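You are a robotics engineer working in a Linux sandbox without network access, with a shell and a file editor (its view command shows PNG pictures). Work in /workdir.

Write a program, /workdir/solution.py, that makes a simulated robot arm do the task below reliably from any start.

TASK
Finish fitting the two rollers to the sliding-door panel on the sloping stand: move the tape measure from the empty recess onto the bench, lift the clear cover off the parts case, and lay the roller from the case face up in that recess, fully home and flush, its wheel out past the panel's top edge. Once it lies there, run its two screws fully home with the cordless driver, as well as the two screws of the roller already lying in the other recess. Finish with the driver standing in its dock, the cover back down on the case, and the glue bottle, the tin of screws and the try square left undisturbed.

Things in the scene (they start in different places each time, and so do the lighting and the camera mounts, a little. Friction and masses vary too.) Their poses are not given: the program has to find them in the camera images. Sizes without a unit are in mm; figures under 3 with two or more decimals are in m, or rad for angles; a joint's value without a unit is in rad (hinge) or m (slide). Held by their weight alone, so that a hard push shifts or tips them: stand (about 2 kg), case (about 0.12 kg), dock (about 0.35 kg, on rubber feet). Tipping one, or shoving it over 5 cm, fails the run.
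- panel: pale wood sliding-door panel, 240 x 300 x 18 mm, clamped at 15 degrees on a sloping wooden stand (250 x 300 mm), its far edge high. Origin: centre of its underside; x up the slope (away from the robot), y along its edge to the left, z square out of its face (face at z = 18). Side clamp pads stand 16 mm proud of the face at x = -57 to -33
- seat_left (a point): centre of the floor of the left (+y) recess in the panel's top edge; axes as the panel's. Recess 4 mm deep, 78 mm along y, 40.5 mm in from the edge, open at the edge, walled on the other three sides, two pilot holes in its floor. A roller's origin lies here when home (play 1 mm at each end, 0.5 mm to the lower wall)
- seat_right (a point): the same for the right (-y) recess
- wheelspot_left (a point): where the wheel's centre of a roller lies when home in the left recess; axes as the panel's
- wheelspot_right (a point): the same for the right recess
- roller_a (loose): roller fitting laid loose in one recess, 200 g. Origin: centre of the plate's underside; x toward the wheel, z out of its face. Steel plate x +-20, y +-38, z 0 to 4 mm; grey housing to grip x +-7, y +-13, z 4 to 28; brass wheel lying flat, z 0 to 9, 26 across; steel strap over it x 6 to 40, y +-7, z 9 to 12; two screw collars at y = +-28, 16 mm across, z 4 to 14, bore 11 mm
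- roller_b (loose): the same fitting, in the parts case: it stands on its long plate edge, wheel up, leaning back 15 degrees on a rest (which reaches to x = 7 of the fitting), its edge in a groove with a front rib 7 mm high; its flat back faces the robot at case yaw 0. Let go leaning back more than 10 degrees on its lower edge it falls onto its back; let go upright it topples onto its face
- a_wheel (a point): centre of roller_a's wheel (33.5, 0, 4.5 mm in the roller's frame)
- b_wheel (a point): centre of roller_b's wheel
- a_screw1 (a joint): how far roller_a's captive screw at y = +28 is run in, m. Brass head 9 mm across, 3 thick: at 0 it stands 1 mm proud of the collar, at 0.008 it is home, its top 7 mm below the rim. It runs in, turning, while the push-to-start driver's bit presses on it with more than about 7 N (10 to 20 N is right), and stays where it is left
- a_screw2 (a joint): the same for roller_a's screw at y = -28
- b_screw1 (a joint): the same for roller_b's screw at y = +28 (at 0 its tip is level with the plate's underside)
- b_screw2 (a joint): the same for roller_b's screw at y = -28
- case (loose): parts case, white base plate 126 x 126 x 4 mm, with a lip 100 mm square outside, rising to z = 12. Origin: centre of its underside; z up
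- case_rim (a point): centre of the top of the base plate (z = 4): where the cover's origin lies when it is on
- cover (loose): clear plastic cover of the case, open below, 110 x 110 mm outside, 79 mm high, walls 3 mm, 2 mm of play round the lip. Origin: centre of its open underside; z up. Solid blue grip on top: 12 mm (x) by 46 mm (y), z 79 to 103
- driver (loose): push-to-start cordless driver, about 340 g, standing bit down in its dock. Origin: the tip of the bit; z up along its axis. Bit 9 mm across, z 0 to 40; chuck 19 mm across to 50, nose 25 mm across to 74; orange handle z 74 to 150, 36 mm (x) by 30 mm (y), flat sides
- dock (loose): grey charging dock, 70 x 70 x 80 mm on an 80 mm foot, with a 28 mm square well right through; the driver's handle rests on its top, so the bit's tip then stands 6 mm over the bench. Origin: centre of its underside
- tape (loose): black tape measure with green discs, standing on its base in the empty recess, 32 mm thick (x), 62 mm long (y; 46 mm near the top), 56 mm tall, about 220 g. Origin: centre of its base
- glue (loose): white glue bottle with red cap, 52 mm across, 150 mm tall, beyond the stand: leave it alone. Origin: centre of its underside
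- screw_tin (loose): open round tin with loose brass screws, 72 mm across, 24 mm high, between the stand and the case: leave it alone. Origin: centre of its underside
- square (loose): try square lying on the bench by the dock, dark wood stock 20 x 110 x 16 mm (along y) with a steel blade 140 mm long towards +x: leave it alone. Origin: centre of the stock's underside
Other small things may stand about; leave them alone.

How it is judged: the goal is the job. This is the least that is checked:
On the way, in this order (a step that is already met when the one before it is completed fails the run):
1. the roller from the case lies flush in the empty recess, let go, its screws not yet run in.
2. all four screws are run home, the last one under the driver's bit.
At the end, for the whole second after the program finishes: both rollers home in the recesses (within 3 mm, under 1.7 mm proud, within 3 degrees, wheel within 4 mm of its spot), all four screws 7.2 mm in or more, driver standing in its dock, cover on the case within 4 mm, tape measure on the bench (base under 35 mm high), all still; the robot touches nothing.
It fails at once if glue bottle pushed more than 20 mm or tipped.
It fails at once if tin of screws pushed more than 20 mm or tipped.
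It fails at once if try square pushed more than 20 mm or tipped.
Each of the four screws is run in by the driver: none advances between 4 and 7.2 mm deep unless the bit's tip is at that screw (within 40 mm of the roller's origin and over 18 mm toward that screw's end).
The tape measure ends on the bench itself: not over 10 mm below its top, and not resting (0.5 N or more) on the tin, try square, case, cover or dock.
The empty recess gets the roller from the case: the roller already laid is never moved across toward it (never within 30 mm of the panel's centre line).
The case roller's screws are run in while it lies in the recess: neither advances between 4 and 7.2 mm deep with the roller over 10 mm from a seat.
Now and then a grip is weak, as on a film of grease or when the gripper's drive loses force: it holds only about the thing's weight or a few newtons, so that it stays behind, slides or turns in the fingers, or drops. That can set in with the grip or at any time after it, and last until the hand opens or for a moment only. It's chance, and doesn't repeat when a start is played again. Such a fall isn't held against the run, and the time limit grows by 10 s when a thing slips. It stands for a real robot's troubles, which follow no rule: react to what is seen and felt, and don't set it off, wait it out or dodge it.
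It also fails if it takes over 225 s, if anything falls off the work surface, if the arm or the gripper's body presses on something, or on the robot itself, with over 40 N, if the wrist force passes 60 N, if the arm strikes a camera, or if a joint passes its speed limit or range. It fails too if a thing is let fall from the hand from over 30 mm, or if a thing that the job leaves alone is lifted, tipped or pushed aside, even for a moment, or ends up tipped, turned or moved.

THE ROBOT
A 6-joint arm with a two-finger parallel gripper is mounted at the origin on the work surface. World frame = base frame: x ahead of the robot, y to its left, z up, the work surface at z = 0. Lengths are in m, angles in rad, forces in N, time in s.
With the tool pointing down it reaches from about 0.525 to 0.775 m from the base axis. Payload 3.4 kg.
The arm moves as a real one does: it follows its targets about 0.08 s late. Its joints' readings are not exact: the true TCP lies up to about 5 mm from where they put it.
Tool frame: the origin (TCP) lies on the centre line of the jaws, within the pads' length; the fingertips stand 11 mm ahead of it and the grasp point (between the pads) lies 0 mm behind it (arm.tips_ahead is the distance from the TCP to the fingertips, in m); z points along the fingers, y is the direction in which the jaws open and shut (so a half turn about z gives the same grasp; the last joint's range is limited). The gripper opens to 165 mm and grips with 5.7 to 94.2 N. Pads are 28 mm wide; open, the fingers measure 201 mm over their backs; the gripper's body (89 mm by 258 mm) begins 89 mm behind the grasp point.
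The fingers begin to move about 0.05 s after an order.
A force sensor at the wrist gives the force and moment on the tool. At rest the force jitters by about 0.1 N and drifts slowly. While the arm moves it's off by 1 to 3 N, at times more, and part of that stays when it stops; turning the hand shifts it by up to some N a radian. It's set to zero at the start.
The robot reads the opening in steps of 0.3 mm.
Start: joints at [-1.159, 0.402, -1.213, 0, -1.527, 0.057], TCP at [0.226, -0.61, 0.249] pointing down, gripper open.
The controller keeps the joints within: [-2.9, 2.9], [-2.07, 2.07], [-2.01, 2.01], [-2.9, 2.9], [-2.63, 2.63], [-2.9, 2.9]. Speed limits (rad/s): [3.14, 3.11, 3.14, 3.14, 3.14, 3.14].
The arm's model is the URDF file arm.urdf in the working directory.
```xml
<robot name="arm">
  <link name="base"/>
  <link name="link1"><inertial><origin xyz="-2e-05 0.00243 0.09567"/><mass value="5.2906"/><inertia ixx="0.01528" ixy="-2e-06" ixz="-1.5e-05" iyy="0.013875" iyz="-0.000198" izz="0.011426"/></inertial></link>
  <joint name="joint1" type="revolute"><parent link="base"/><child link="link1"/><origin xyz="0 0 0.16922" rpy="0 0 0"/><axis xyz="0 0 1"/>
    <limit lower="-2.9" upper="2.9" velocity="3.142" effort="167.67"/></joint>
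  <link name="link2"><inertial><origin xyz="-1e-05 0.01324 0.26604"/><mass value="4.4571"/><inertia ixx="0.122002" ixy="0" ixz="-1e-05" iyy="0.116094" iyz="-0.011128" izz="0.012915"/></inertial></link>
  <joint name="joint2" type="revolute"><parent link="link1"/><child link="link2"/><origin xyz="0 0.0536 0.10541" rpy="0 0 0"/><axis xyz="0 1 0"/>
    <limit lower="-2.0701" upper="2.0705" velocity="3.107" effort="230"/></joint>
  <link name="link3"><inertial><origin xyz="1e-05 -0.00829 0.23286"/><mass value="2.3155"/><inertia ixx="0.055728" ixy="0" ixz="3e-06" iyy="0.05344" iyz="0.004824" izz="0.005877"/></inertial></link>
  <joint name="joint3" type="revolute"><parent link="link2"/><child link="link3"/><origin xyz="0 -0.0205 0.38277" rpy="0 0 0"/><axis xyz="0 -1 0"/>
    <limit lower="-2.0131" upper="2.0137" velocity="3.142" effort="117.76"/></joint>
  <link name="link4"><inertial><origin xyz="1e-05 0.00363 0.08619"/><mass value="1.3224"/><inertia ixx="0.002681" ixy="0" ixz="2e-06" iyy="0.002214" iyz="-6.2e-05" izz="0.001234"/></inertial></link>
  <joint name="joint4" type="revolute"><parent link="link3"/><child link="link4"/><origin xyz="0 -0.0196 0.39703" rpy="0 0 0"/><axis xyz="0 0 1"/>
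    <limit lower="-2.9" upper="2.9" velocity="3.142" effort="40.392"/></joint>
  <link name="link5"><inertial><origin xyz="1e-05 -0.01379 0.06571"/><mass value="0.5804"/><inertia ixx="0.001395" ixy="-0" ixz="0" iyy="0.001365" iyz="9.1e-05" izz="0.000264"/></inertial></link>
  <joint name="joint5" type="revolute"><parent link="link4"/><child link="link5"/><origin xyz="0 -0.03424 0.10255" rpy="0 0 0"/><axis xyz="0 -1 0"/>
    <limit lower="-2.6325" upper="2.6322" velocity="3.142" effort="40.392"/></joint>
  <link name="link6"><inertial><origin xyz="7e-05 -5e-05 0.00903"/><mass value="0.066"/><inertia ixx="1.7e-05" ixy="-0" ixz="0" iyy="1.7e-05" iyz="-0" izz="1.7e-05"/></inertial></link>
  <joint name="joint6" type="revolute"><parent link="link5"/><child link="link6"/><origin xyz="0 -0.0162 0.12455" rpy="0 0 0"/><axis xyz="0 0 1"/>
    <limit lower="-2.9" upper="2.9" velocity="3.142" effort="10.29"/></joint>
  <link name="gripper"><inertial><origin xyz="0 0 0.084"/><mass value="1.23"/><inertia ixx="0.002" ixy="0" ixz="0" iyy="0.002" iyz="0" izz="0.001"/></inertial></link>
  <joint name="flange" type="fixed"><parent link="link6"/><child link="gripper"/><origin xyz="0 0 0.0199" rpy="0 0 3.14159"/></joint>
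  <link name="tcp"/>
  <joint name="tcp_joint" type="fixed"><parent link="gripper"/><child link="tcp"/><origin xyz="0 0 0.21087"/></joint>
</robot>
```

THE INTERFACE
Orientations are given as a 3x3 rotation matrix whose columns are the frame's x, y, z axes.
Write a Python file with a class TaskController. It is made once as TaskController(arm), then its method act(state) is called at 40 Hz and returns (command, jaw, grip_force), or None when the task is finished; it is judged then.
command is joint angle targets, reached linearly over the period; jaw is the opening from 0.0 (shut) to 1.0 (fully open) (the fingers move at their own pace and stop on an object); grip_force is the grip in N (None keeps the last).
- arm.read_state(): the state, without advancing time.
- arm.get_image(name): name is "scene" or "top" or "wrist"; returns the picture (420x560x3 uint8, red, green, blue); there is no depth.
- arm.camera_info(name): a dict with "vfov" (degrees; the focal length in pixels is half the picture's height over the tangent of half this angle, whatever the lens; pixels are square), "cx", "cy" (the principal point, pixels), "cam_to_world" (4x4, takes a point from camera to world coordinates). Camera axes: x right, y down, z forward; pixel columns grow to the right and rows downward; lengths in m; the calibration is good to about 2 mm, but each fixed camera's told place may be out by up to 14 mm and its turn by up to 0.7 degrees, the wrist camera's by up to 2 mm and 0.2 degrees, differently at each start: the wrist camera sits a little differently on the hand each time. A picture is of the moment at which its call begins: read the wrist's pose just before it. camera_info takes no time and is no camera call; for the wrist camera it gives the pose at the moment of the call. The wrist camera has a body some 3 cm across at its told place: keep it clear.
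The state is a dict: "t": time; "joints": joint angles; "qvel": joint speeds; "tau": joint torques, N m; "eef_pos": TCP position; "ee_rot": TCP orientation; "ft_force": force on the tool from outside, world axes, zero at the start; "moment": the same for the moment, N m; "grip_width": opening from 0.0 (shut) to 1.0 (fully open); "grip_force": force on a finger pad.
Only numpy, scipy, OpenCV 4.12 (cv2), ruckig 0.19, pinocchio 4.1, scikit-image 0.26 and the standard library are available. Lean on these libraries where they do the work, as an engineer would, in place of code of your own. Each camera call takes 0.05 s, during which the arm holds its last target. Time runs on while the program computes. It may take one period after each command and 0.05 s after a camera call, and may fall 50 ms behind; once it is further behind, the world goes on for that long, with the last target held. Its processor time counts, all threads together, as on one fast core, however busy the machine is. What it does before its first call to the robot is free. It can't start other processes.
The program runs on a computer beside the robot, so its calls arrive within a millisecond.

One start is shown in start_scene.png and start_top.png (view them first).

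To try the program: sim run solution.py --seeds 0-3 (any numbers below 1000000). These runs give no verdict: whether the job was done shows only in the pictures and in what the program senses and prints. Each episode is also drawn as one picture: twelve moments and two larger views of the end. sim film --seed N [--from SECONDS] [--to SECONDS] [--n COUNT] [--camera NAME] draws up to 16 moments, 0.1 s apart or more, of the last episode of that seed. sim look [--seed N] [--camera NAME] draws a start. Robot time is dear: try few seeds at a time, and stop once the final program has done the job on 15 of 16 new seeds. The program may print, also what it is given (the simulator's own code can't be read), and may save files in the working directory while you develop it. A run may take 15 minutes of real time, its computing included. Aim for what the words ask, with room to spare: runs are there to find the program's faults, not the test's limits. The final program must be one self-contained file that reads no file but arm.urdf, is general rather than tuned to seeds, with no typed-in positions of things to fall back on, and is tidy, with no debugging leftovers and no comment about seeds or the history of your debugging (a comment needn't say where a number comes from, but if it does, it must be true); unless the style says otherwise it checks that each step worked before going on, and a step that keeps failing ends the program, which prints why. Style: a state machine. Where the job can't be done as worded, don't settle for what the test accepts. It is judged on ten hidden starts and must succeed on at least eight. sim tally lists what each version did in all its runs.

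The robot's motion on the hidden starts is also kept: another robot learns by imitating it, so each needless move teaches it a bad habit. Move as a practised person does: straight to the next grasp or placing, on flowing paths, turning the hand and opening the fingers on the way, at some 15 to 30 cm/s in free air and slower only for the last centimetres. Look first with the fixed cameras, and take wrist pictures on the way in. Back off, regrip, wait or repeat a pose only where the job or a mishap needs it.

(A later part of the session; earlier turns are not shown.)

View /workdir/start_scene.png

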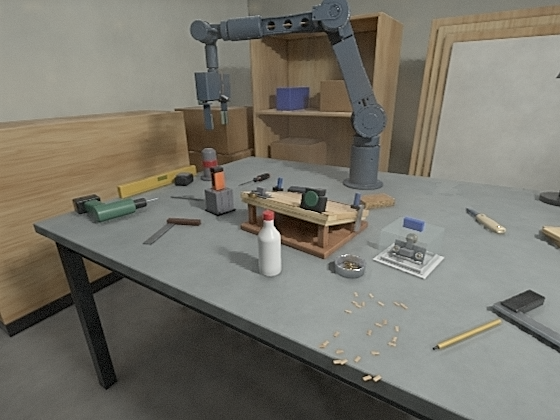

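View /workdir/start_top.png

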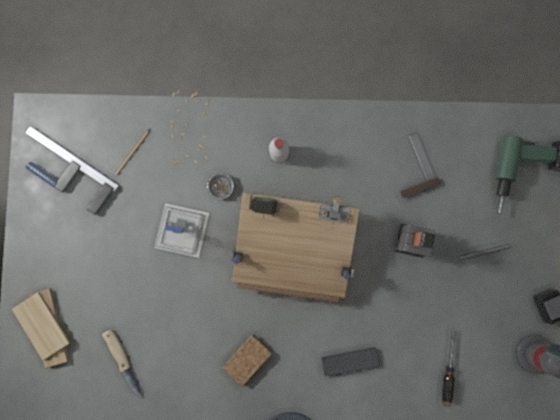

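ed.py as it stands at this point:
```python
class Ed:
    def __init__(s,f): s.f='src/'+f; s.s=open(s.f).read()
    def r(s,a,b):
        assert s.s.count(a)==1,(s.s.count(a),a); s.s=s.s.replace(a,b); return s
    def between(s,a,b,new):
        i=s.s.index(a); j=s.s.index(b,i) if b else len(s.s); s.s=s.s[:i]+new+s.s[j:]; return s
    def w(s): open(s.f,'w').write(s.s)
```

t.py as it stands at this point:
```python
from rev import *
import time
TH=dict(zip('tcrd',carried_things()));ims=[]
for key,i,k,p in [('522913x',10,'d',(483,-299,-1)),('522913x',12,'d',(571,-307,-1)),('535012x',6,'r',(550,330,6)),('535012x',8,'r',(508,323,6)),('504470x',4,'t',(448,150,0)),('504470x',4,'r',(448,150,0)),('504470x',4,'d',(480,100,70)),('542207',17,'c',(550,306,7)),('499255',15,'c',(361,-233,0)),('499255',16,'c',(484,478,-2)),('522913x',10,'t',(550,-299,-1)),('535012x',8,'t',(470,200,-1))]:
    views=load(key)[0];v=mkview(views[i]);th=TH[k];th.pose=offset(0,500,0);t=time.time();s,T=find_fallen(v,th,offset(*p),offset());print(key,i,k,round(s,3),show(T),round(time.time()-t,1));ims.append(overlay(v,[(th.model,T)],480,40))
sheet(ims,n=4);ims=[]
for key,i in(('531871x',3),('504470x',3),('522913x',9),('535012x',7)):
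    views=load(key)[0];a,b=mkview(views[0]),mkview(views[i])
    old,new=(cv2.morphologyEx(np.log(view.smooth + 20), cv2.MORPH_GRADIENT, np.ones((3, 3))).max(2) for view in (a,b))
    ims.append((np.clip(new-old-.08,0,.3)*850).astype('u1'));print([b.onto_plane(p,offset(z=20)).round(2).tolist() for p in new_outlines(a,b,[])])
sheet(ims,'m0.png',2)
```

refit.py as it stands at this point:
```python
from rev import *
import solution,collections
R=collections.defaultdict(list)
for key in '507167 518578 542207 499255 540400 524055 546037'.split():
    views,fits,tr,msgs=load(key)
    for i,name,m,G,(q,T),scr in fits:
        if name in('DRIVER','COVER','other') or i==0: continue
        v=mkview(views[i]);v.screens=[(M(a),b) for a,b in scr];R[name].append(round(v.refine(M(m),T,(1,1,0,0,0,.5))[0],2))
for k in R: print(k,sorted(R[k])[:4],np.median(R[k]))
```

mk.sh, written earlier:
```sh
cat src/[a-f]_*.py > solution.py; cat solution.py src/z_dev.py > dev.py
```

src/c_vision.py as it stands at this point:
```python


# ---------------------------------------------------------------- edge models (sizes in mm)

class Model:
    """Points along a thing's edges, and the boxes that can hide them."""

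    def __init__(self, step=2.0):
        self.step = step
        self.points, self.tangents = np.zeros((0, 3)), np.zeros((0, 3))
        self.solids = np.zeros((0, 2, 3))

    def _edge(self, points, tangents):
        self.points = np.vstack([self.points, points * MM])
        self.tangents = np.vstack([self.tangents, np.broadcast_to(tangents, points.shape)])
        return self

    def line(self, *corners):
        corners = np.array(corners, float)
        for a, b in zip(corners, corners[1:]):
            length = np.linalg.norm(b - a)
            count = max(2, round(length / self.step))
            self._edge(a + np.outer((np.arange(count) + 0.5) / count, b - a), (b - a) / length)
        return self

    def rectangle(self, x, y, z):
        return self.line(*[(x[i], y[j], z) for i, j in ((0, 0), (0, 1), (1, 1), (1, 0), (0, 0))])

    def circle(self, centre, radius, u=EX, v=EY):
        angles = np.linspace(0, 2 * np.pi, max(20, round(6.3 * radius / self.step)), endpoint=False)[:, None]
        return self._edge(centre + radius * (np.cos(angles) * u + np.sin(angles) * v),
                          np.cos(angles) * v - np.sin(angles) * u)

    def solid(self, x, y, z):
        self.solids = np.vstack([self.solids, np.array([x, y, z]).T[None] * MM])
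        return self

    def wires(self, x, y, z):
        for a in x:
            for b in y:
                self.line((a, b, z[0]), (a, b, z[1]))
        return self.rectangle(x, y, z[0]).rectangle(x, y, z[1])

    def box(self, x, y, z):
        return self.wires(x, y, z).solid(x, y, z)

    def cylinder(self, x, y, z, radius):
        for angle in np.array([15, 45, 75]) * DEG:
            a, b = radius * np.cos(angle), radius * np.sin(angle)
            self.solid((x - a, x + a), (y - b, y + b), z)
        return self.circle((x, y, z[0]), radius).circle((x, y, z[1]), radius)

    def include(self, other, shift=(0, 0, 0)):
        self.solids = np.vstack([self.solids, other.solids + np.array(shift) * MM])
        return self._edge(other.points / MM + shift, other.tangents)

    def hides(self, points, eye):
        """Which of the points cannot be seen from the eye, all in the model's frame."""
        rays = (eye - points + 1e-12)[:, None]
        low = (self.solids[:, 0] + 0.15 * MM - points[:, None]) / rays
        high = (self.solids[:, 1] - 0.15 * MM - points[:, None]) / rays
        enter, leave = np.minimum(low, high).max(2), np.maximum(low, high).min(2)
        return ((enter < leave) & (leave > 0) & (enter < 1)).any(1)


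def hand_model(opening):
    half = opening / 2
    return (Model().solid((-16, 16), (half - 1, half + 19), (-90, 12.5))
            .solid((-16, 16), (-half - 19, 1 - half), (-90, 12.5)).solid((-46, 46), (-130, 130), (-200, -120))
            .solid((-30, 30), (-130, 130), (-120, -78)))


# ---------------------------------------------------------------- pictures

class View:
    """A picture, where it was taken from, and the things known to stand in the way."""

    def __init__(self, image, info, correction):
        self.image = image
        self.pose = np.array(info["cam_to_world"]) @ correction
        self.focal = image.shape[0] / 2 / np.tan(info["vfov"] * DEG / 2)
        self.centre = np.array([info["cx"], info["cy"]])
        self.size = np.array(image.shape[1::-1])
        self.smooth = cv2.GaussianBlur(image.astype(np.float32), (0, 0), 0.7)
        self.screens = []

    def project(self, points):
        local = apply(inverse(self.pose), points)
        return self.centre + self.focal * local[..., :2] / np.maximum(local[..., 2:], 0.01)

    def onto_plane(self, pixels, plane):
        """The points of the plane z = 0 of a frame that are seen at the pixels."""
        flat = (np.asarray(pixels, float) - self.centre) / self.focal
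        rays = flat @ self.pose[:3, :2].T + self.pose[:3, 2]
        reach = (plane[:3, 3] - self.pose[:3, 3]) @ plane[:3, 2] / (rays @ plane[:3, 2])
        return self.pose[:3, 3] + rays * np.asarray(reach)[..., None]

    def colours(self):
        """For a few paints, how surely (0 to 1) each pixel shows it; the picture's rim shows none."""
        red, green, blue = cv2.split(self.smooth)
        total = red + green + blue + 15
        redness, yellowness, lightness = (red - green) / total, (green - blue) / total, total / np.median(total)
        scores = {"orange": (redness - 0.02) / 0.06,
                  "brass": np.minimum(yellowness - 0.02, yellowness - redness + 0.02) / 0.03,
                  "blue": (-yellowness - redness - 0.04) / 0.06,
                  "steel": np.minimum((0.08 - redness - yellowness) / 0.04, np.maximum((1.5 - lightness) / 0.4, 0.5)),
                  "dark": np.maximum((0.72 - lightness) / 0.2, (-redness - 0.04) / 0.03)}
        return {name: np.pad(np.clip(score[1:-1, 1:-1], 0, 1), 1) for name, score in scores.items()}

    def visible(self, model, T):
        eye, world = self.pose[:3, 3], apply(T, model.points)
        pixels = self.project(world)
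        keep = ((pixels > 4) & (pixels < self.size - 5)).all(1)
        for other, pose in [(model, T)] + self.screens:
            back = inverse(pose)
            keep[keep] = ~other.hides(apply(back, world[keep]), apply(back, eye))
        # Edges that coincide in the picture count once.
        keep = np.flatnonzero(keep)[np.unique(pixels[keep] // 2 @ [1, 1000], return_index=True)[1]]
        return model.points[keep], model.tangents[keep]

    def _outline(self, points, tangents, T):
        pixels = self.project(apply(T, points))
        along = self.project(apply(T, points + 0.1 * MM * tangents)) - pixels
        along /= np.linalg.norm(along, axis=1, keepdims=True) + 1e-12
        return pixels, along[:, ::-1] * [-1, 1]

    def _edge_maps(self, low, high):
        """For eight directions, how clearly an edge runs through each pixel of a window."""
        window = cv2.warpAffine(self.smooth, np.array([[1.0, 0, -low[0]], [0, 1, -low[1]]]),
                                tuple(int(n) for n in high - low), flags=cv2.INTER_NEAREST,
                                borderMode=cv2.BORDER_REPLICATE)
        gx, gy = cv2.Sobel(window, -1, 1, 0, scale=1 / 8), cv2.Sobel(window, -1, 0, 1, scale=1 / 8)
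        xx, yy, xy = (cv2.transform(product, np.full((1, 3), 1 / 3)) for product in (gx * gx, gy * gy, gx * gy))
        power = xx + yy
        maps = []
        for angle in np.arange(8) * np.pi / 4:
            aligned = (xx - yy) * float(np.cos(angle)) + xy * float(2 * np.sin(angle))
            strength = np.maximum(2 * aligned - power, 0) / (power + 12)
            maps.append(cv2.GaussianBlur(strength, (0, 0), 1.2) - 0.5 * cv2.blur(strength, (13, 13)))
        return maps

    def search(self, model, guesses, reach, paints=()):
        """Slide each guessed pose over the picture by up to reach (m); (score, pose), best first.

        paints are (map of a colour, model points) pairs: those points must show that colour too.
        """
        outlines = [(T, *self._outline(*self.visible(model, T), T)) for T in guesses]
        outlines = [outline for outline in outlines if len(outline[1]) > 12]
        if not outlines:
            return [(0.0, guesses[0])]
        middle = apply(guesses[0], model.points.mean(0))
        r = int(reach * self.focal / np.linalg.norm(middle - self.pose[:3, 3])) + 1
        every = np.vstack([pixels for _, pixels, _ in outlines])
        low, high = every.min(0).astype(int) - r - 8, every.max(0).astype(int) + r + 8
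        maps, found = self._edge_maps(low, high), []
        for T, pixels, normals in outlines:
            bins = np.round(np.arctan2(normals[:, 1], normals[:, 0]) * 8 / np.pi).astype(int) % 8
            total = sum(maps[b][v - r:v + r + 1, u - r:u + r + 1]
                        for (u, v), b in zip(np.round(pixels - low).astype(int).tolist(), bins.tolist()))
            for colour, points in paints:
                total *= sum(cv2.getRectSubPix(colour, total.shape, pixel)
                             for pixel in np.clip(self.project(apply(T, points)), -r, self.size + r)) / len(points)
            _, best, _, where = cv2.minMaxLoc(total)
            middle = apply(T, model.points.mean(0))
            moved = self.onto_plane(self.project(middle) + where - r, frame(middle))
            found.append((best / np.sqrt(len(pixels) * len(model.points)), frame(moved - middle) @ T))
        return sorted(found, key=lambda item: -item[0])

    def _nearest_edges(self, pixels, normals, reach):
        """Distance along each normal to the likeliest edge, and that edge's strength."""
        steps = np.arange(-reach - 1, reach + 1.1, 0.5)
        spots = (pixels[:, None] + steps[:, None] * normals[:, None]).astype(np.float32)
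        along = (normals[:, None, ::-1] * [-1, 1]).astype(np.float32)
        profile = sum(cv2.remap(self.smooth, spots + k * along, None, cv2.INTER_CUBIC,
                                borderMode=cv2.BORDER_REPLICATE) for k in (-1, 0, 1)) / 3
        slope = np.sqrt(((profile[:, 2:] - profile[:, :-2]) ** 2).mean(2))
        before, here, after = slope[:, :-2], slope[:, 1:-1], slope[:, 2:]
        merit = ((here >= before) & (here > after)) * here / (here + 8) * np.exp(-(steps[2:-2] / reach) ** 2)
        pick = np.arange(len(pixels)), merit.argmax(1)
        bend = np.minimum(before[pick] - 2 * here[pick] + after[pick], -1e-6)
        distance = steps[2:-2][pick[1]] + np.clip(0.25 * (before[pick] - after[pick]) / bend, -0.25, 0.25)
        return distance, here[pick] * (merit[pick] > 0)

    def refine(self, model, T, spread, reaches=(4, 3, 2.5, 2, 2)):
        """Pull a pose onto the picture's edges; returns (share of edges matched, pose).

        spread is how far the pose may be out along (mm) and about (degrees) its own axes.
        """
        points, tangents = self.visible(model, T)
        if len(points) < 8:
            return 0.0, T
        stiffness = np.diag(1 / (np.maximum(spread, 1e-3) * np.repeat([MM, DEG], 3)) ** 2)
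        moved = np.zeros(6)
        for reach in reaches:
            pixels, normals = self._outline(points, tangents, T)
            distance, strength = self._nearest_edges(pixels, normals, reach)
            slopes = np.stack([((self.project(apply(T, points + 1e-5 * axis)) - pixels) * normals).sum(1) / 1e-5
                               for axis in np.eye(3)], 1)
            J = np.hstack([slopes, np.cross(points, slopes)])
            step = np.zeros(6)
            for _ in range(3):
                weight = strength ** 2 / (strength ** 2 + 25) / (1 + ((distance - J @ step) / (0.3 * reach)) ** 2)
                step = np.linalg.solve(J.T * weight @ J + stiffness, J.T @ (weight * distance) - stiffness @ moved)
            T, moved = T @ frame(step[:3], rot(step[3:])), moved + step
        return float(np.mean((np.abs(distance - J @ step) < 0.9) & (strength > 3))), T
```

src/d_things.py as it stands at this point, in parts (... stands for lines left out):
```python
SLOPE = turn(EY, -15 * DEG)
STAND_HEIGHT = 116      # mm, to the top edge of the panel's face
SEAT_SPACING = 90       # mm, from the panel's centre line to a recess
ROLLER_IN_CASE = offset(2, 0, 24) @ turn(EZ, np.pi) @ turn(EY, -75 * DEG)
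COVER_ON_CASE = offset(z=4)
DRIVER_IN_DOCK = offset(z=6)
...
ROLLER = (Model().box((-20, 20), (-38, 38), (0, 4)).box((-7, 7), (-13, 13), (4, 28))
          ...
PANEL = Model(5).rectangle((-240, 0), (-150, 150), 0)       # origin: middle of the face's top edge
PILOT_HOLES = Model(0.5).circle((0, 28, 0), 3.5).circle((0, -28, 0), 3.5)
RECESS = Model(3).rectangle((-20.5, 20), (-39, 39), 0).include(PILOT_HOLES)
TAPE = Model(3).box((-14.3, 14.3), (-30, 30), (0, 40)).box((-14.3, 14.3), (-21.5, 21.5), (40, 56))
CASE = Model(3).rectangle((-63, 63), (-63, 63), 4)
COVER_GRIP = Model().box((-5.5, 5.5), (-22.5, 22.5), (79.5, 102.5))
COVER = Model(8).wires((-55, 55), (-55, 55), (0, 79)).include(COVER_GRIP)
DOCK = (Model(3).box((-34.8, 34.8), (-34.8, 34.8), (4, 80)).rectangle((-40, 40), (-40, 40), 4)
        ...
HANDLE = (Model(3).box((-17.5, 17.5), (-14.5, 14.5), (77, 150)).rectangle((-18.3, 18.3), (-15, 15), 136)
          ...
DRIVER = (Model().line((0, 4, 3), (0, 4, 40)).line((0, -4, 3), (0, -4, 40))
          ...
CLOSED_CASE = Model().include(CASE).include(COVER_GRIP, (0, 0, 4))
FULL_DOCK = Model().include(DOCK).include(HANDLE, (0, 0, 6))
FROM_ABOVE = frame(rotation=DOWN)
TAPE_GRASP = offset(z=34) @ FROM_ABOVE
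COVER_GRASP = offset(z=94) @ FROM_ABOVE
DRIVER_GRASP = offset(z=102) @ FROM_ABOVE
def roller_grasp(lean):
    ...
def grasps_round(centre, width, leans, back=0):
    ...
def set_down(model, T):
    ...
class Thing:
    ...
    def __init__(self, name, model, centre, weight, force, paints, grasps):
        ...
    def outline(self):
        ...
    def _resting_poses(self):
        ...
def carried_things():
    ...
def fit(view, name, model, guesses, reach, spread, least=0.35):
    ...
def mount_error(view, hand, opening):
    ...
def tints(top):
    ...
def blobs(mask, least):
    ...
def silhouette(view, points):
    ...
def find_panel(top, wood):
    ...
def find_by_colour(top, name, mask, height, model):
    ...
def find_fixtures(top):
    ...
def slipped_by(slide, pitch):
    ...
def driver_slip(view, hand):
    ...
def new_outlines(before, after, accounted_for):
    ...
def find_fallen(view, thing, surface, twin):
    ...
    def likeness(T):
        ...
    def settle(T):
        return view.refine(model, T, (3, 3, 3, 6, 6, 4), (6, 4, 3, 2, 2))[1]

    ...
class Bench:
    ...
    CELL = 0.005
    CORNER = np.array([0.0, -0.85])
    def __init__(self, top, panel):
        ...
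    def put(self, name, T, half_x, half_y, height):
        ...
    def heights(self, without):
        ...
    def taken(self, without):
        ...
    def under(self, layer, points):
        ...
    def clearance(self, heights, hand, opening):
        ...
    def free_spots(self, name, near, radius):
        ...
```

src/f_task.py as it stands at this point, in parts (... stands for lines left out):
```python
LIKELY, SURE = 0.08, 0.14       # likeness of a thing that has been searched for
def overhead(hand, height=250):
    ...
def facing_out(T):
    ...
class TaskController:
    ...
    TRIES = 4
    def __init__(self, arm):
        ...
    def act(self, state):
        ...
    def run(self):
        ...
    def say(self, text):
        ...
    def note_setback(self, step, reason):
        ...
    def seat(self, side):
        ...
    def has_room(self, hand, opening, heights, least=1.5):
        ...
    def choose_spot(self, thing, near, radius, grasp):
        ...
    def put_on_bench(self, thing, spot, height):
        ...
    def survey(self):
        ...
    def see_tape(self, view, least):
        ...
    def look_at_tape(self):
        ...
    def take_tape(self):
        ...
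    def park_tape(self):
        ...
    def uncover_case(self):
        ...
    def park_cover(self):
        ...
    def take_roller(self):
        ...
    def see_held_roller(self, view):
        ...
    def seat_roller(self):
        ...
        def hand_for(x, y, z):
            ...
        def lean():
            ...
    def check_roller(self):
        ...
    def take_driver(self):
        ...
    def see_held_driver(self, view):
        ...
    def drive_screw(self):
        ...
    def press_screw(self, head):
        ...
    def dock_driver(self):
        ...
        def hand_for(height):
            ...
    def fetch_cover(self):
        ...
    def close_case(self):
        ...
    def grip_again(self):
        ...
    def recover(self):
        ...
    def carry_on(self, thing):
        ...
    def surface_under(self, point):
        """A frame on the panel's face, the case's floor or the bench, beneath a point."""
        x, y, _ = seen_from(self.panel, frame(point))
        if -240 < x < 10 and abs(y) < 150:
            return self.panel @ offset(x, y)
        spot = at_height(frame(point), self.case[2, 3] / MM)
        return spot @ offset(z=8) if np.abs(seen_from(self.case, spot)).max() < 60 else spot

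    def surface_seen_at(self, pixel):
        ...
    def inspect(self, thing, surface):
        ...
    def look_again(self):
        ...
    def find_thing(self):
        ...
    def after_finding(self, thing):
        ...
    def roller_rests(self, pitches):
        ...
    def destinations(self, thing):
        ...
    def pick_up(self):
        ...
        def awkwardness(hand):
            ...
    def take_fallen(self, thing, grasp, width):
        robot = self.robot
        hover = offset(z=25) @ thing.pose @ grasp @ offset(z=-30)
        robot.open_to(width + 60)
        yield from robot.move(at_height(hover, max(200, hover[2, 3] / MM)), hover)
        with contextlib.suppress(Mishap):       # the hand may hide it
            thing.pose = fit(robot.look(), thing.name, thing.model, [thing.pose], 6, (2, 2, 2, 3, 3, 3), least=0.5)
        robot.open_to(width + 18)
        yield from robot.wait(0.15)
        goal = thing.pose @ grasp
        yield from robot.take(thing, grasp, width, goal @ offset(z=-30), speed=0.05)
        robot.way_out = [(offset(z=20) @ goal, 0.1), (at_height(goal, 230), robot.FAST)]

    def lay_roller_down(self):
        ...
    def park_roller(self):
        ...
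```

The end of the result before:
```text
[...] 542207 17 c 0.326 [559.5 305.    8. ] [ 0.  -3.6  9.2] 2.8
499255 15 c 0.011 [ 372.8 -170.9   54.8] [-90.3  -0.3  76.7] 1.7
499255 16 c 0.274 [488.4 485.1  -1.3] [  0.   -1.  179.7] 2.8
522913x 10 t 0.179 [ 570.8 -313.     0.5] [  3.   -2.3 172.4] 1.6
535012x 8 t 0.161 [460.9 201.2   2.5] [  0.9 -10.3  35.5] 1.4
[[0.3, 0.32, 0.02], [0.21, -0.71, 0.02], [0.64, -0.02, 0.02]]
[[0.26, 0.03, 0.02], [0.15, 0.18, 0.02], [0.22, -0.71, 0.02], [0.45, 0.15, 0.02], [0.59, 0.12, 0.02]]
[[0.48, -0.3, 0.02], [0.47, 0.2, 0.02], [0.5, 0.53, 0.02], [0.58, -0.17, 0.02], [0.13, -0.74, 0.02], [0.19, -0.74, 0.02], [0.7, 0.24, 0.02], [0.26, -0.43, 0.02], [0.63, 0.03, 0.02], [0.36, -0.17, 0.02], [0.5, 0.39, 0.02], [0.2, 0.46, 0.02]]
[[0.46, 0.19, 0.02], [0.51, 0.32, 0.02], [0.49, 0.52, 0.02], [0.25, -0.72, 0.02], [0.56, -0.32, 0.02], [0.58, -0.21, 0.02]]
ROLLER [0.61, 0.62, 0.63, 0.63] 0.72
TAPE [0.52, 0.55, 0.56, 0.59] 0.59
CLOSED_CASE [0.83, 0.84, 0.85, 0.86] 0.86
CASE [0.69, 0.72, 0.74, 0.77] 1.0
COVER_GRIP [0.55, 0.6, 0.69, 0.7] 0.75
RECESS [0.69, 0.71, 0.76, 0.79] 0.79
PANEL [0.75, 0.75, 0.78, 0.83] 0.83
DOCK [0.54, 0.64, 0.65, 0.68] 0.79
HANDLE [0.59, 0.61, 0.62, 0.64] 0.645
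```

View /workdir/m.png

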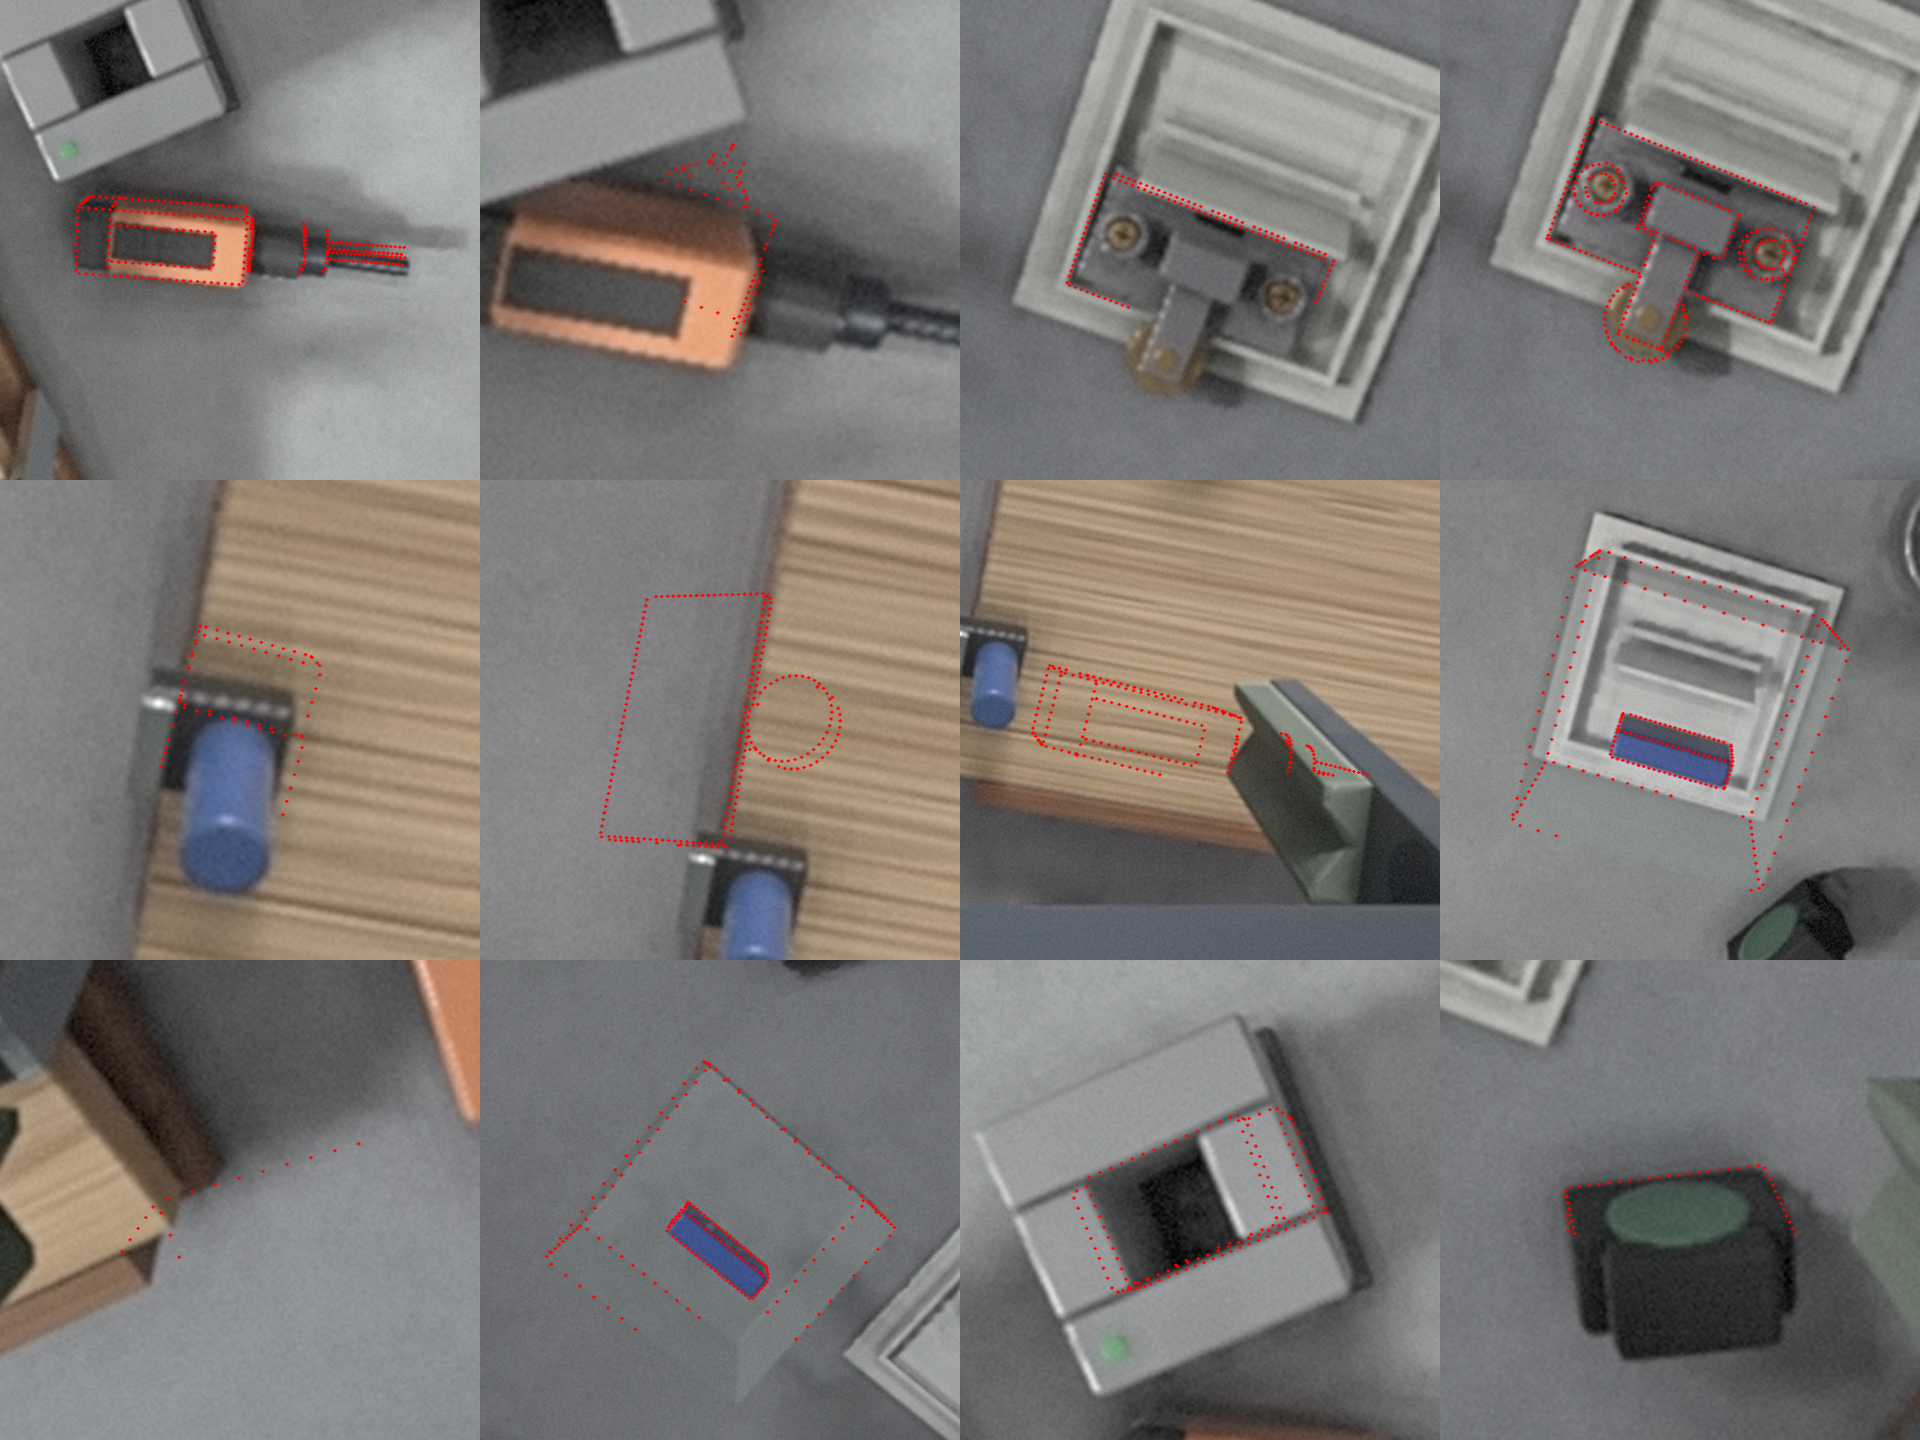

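```bash
cd /workdir; python3 - <<'E'
from ed import Ed
e=Ed('c_vision.py')
e.between("    half = opening / 2","\n\n# ----",'''    model = Model().solid((-45.5, 45.5), (-130, 130), (-200, -130))
    for side in (-1, 1):
        pad = side * opening / 2
        model.solid((-16, 16), sorted((pad - side, pad + 19 * side)), (-130, 12.5))
        model.solid((-37, 37), sorted((pad + 8 * side, pad + 60 * side)), (-130, -105))
    return model
''').r("best / np.sqrt(len(pixels) * len(model.points))","best / len(model.points)").w()
Ed('d_things.py').r("(3, 3, 3, 6, 6, 4), (6, 4, 3, 2, 2)","(6, 6, 6, 6, 6, 6), (6, 4, 3, 3, 2, 2)").w()
Ed('f_task.py').r("[thing.pose], 6, (2, 2, 2, 3, 3, 3)","[thing.pose], 8, (5, 5, 5, 3, 3, 3)").r("offset(z=8) if np","offset(z=5) if np").w()
E
sh mk.sh; python3 t.py | head -12; python3 refit.py; sim run dev.py --seeds 0-3 | grep -v -e 'DEV slip' -e ' ran .* mm'
```

View /workdir/m.png

```text
522913x 10 d 0.115 [ 431.6 -379.4   20.3] [-83.8 -87.7 -39.6] 4.0
522913x 12 d 0.031 [ 432.2 -374.7   37.4] [ 91.1  46.6 136.6] 2.9
535012x 6 r 0.098 [519.1 334.2  17. ] [   1.9    5.5 -172.6] 3.4
535012x 8 r 0.15 [518.3 336.2  16.2] [  -3.5  -23.5 -171.9] 3.7
504470x 4 t 0.034 [408.6 127.8  16. ] [-79.2  -0.9 -90.5] 1.8
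504470x 4 r 0.051 [475.9 162.2  28.7] [147.  -24.4 -69.7] 4.2
504470x 4 d 0.027 [440.  -43.6  93.7] [101.  -79.7 168. ] 4.0
542207 17 c 0.276 [559.5 304.9   8. ] [ 0.  -3.6  9.1] 2.6
499255 15 c 0.007 [ 384.3 -167.6   40.4] [-74.9  -0.5  86.5] 2.4
499255 16 c 0.221 [487.8 485.1  -0.5] [-0.1  1.4 -0.1] 3.8
522913x 10 t 0.128 [ 569.  -325.     1.2] [-18.3   2.9  -7.3] 1.6
535012x 8 t 0.137 [461.1 201.3   5.9] [   2.5    1.  -143.3] 1.6
ROLLER [0.61, 0.62, 0.63, 0.63] 0.72
TAPE [0.52, 0.55, 0.56, 0.59] 0.59
CLOSED_CASE [0.83, 0.84, 0.85, 0.86] 0.86
CASE [0.69, 0.72, 0.74, 0.77] 1.0
COVER_GRIP [0.55, 0.6, 0.69, 0.7] 0.75
RECESS [0.69, 0.71, 0.76, 0.79] 0.79
PANEL [0.75, 0.75, 0.78, 0.83] 0.83
DOCK [0.54, 0.64, 0.65, 0.68] 0.79
HANDLE [0.59, 0.61, 0.62, 0.64] 0.645
seed 0: ran (121.64 s, 8.99 s of it while the program computed)
  peaks (forces smoothed over 0.04 s; joint_speed as a share of its limit): {'wrist_N': 21.0, 'joint_speed': 0.66}
  printed:
    key 531871
       0.0 s  survey
       2.9 s  take_tape
       4.5 s  park_tape
    FORCED DROP ['park_tape', '1.3'] [0.461 0.205 0.192]
       6.3 s    the tape measure slipped out of the fingers
       6.3 s  recover
       6.6 s  find_thing
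      14.7 s  DEV [0.296 0.34  0.   ] 0.13
      17.2 s  DEV [ 0.638 -0.021  0.119] 0.05
      18.4 s  DEV [0.621 0.032 0.112] 0.06
      18.4 s  uncover_case
      21.9 s  park_cover
    FORCED DROP ['park_cover', '0.95'] [0.493 0.423 0.204]
      23.3 s    the cover slipped out of the fingers
      23.3 s  recover
      23.5 s  find_thing
      32.9 s  DEV [ 0.464  0.484 -0.001] 0.23
      32.9 s  pick_up
      36.2 s  park_cover
      38.6 s  take_roller
      42.4 s  seat_roller
    FORCED DROP ['seat_roller', '1.2'] [0.541 0.308 0.185]
      44.1 s    the roller slipped out of the fingers
      44.1 s  recover
      44.3 s  find_thing
      52.3 s  DEV [ 0.531  0.267 -0.001] 0.16
      52.3 s  pick_up
      56.1 s    the fingers met something on the way to the roller
      56.1 s  recover
      56.3 s  look_again
      58.3 s  DEV local 0.16
      58.3 s  pick_up
      61.8 s    the fingers met something on the way to the roller
      61.8 s  recover
      62.0 s  look_again
      63.9 s  DEV local 0.13
      63.9 s  find_thing
      72.3 s  DEV [ 0.504  0.256 -0.001] 0.13
      75.1 s  DEV [ 0.638 -0.021  0.119] 0.03
      77.9 s  DEV [ 0.526  0.274 -0.001] 0.13
      77.9 s  pick_up
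      81.9 s  seat_roller
      87.5 s  DEV floor -3.2 wall None
      87.7 s  check_roller
      88.5 s    the roller lies -0.9, -1.3 mm and 1.2 degrees from its seat
      88.5 s  take_driver
      91.4 s  drive_screw
      96.9 s  DEV met 2.0 stop 9.5 F [-0.5  0.1 14.4] held [0. 0. 0.]
      96.9 s  drive_screw
     100.7 s  DEV met 1.2 stop 9.4 F [-1.2 -0.3 22.1] held [0. 0. 0.]
     100.7 s  drive_screw
     104.4 s  DEV met 2.3 stop 9.3 F [-0.6  1.8 14.1] held [0. 0. 0.]
     104.4 s  drive_screw
     108.2 s  DEV met 1.6 stop 9.3 F [-1.2  2.9 22. ] held [0. 0. 0.]
     108.2 s  dock_driver
     111.3 s  DEV dock 0.06120485852947888
     111.5 s  fetch_cover
     116.7 s  close_case
     120.2 s    the cover lies 0.2, -0.2 mm from the case's centre
     120.2 s  DEV 0.3860720363459691
     120.2 s  the job is done
seed 1: ran (77.29 s, 2.59 s of it while the program computed)
  peaks (forces smoothed over 0.04 s; joint_speed as a share of its limit): {'wrist_N': 19.09, 'joint_speed': 0.68}
  printed:
    key 504470
       0.0 s  survey
       2.9 s  take_tape
       4.5 s  park_tape
    FORCED DROP ['park_tape', '0.9'] [0.541 0.014 0.197]
       5.9 s    the tape measure slipped out of the fingers
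       5.9 s  recover
       6.2 s  find_thing
      12.8 s  DEV [0.257 0.026 0.   ] 0.14
      13.9 s  DEV [0.448 0.15  0.   ] 0.04
      15.7 s  DEV [ 0.613 -0.081  0.111] 0.01
      15.7 s  uncover_case
      19.4 s  park_cover
      22.1 s  take_roller
      25.8 s  seat_roller
    FORCED DROP ['seat_roller', '2.2'] [ 0.587 -0.017  0.192]
      28.5 s    the roller slipped out of the fingers
      28.5 s  recover
      28.7 s  find_thing
      34.6 s  DEV [ 0.433 -0.095  0.062] 0.17
      34.6 s  pick_up
      38.3 s  seat_roller
      41.4 s    the roller stands 1.6 mm proud
      43.4 s  DEV floor 1.7 wall 0.8107839969518366
      43.6 s  check_roller
      44.6 s    the roller lies 1.7, 0.5 mm and 1.0 degrees from its seat
      44.6 s  take_driver
      47.1 s  drive_screw
      52.7 s  DEV met 1.9 stop 8.8 F [-0.8 -2.7 14.7] held [0. 0. 0.]
      52.7 s  drive_screw
      56.3 s  DEV met 2.0 stop 8.6 F [-1.1  2.4 22. ] held [0. 0. 0.]
      56.3 s  drive_screw
      60.1 s  DEV met 0.2 stop 8.4 F [-0.8  1.5 22.1] held [0. 0. 0.]
      60.1 s  drive_screw
      63.6 s  DEV met -0.4 stop 8.0 F [-0.3  4.6 22. ] held [0. 0. 0.]
      63.6 s  dock_driver
      67.0 s  DEV dock -0.01907086571206751
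      67.2 s  fetch_cover
      72.4 s  close_case
      75.9 s    the cover lies 0.2, -0.3 mm from the case's centre
      75.9 s  DEV 0.33061241474037495
      75.9 s  the job is done
seed 2: ran (38.18 s, 2.6 s of it while the program computed)
  peaks (forces smoothed over 0.04 s; joint_speed as a share of its limit): {'wrist_N': 10.37, 'joint_speed': 0.7}
  printed:
    key 522913
       0.0 s  survey
       2.7 s  take_tape
       4.3 s  park_tape
       7.6 s  uncover_case
      10.2 s  park_cover
      13.0 s  take_roller
      16.8 s  seat_roller
      21.8 s  DEV floor 0.3 wall 1.9617193238876423
      21.9 s  check_roller
      23.3 s    the roller lies -0.4, -0.8 mm and 1.1 degrees from its seat
      23.3 s  take_driver
      25.6 s  drive_screw
    FORCED DROP ['drive_screw', '1.2'] [ 0.57  -0.254  0.274]
      27.3 s    the driver slipped out of the fingers
      27.3 s  recover
      27.5 s  find_thing
      32.8 s  DEV [ 0.304 -0.083 -0.001] 0.09
      34.8 s  DEV [ 0.572 -0.323 -0.001] 0.00
      36.0 s  DEV [ 0.572 -0.309 -0.001] 0.01
      36.0 s  pick_up
      36.0 s  giving up: the driver lies where the hand cannot take it
seed 3: ran (46.33 s, 1.6 s of it while the program computed)
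  peaks (forces smoothed over 0.04 s; joint_speed as a share of its limit): {'wrist_N': 12.78, 'joint_speed': 0.66}
  printed:
    key 535012
       0.0 s  survey
       2.6 s  take_tape
       4.2 s  park_tape
       7.5 s  uncover_case
      10.2 s  park_cover
      12.9 s  take_roller
      16.6 s  seat_roller
    FORCED DROP ['seat_roller', '0.45'] [0.579 0.335 0.062]
      17.6 s    the roller slipped out of the fingers
      17.6 s  recover
      17.8 s  take_roller
      18.6 s    the roller is not seen where it should be
      18.6 s  recover
      18.8 s  look_again
      21.2 s  DEV local 0.14
      21.2 s  pick_up
      26.0 s  seat_roller
      32.1 s  DEV floor -3.1 wall -1.8036610094406191
      32.3 s  check_roller
      33.1 s    the roller lies -0.5, 0.4 mm and 0.9 degrees from its seat
      33.1 s  take_driver
      35.5 s  drive_screw
    FORCED DROP ['drive_screw', '2.0'] [ 0.559 -0.067  0.268]
      38.0 s    the driver slipped out of the fingers
      38.0 s  recover
      38.3 s  find_thing
      44.3 s  DEV [ 0.207 -0.028 -0.002] 0.15
      44.3 s  pick_up
      44.3 s  giving up: the driver lies where the hand cannot take it
seed 0 drawn, picture: /workdir/pics/film_49_0.png
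seed 1 drawn, picture: /workdir/pics/film_49_1.png
seed 2 drawn, picture: /workdir/pics/film_49_2.png
seed 3 drawn, picture: /workdir/pics/film_49_3.png
4 run
```

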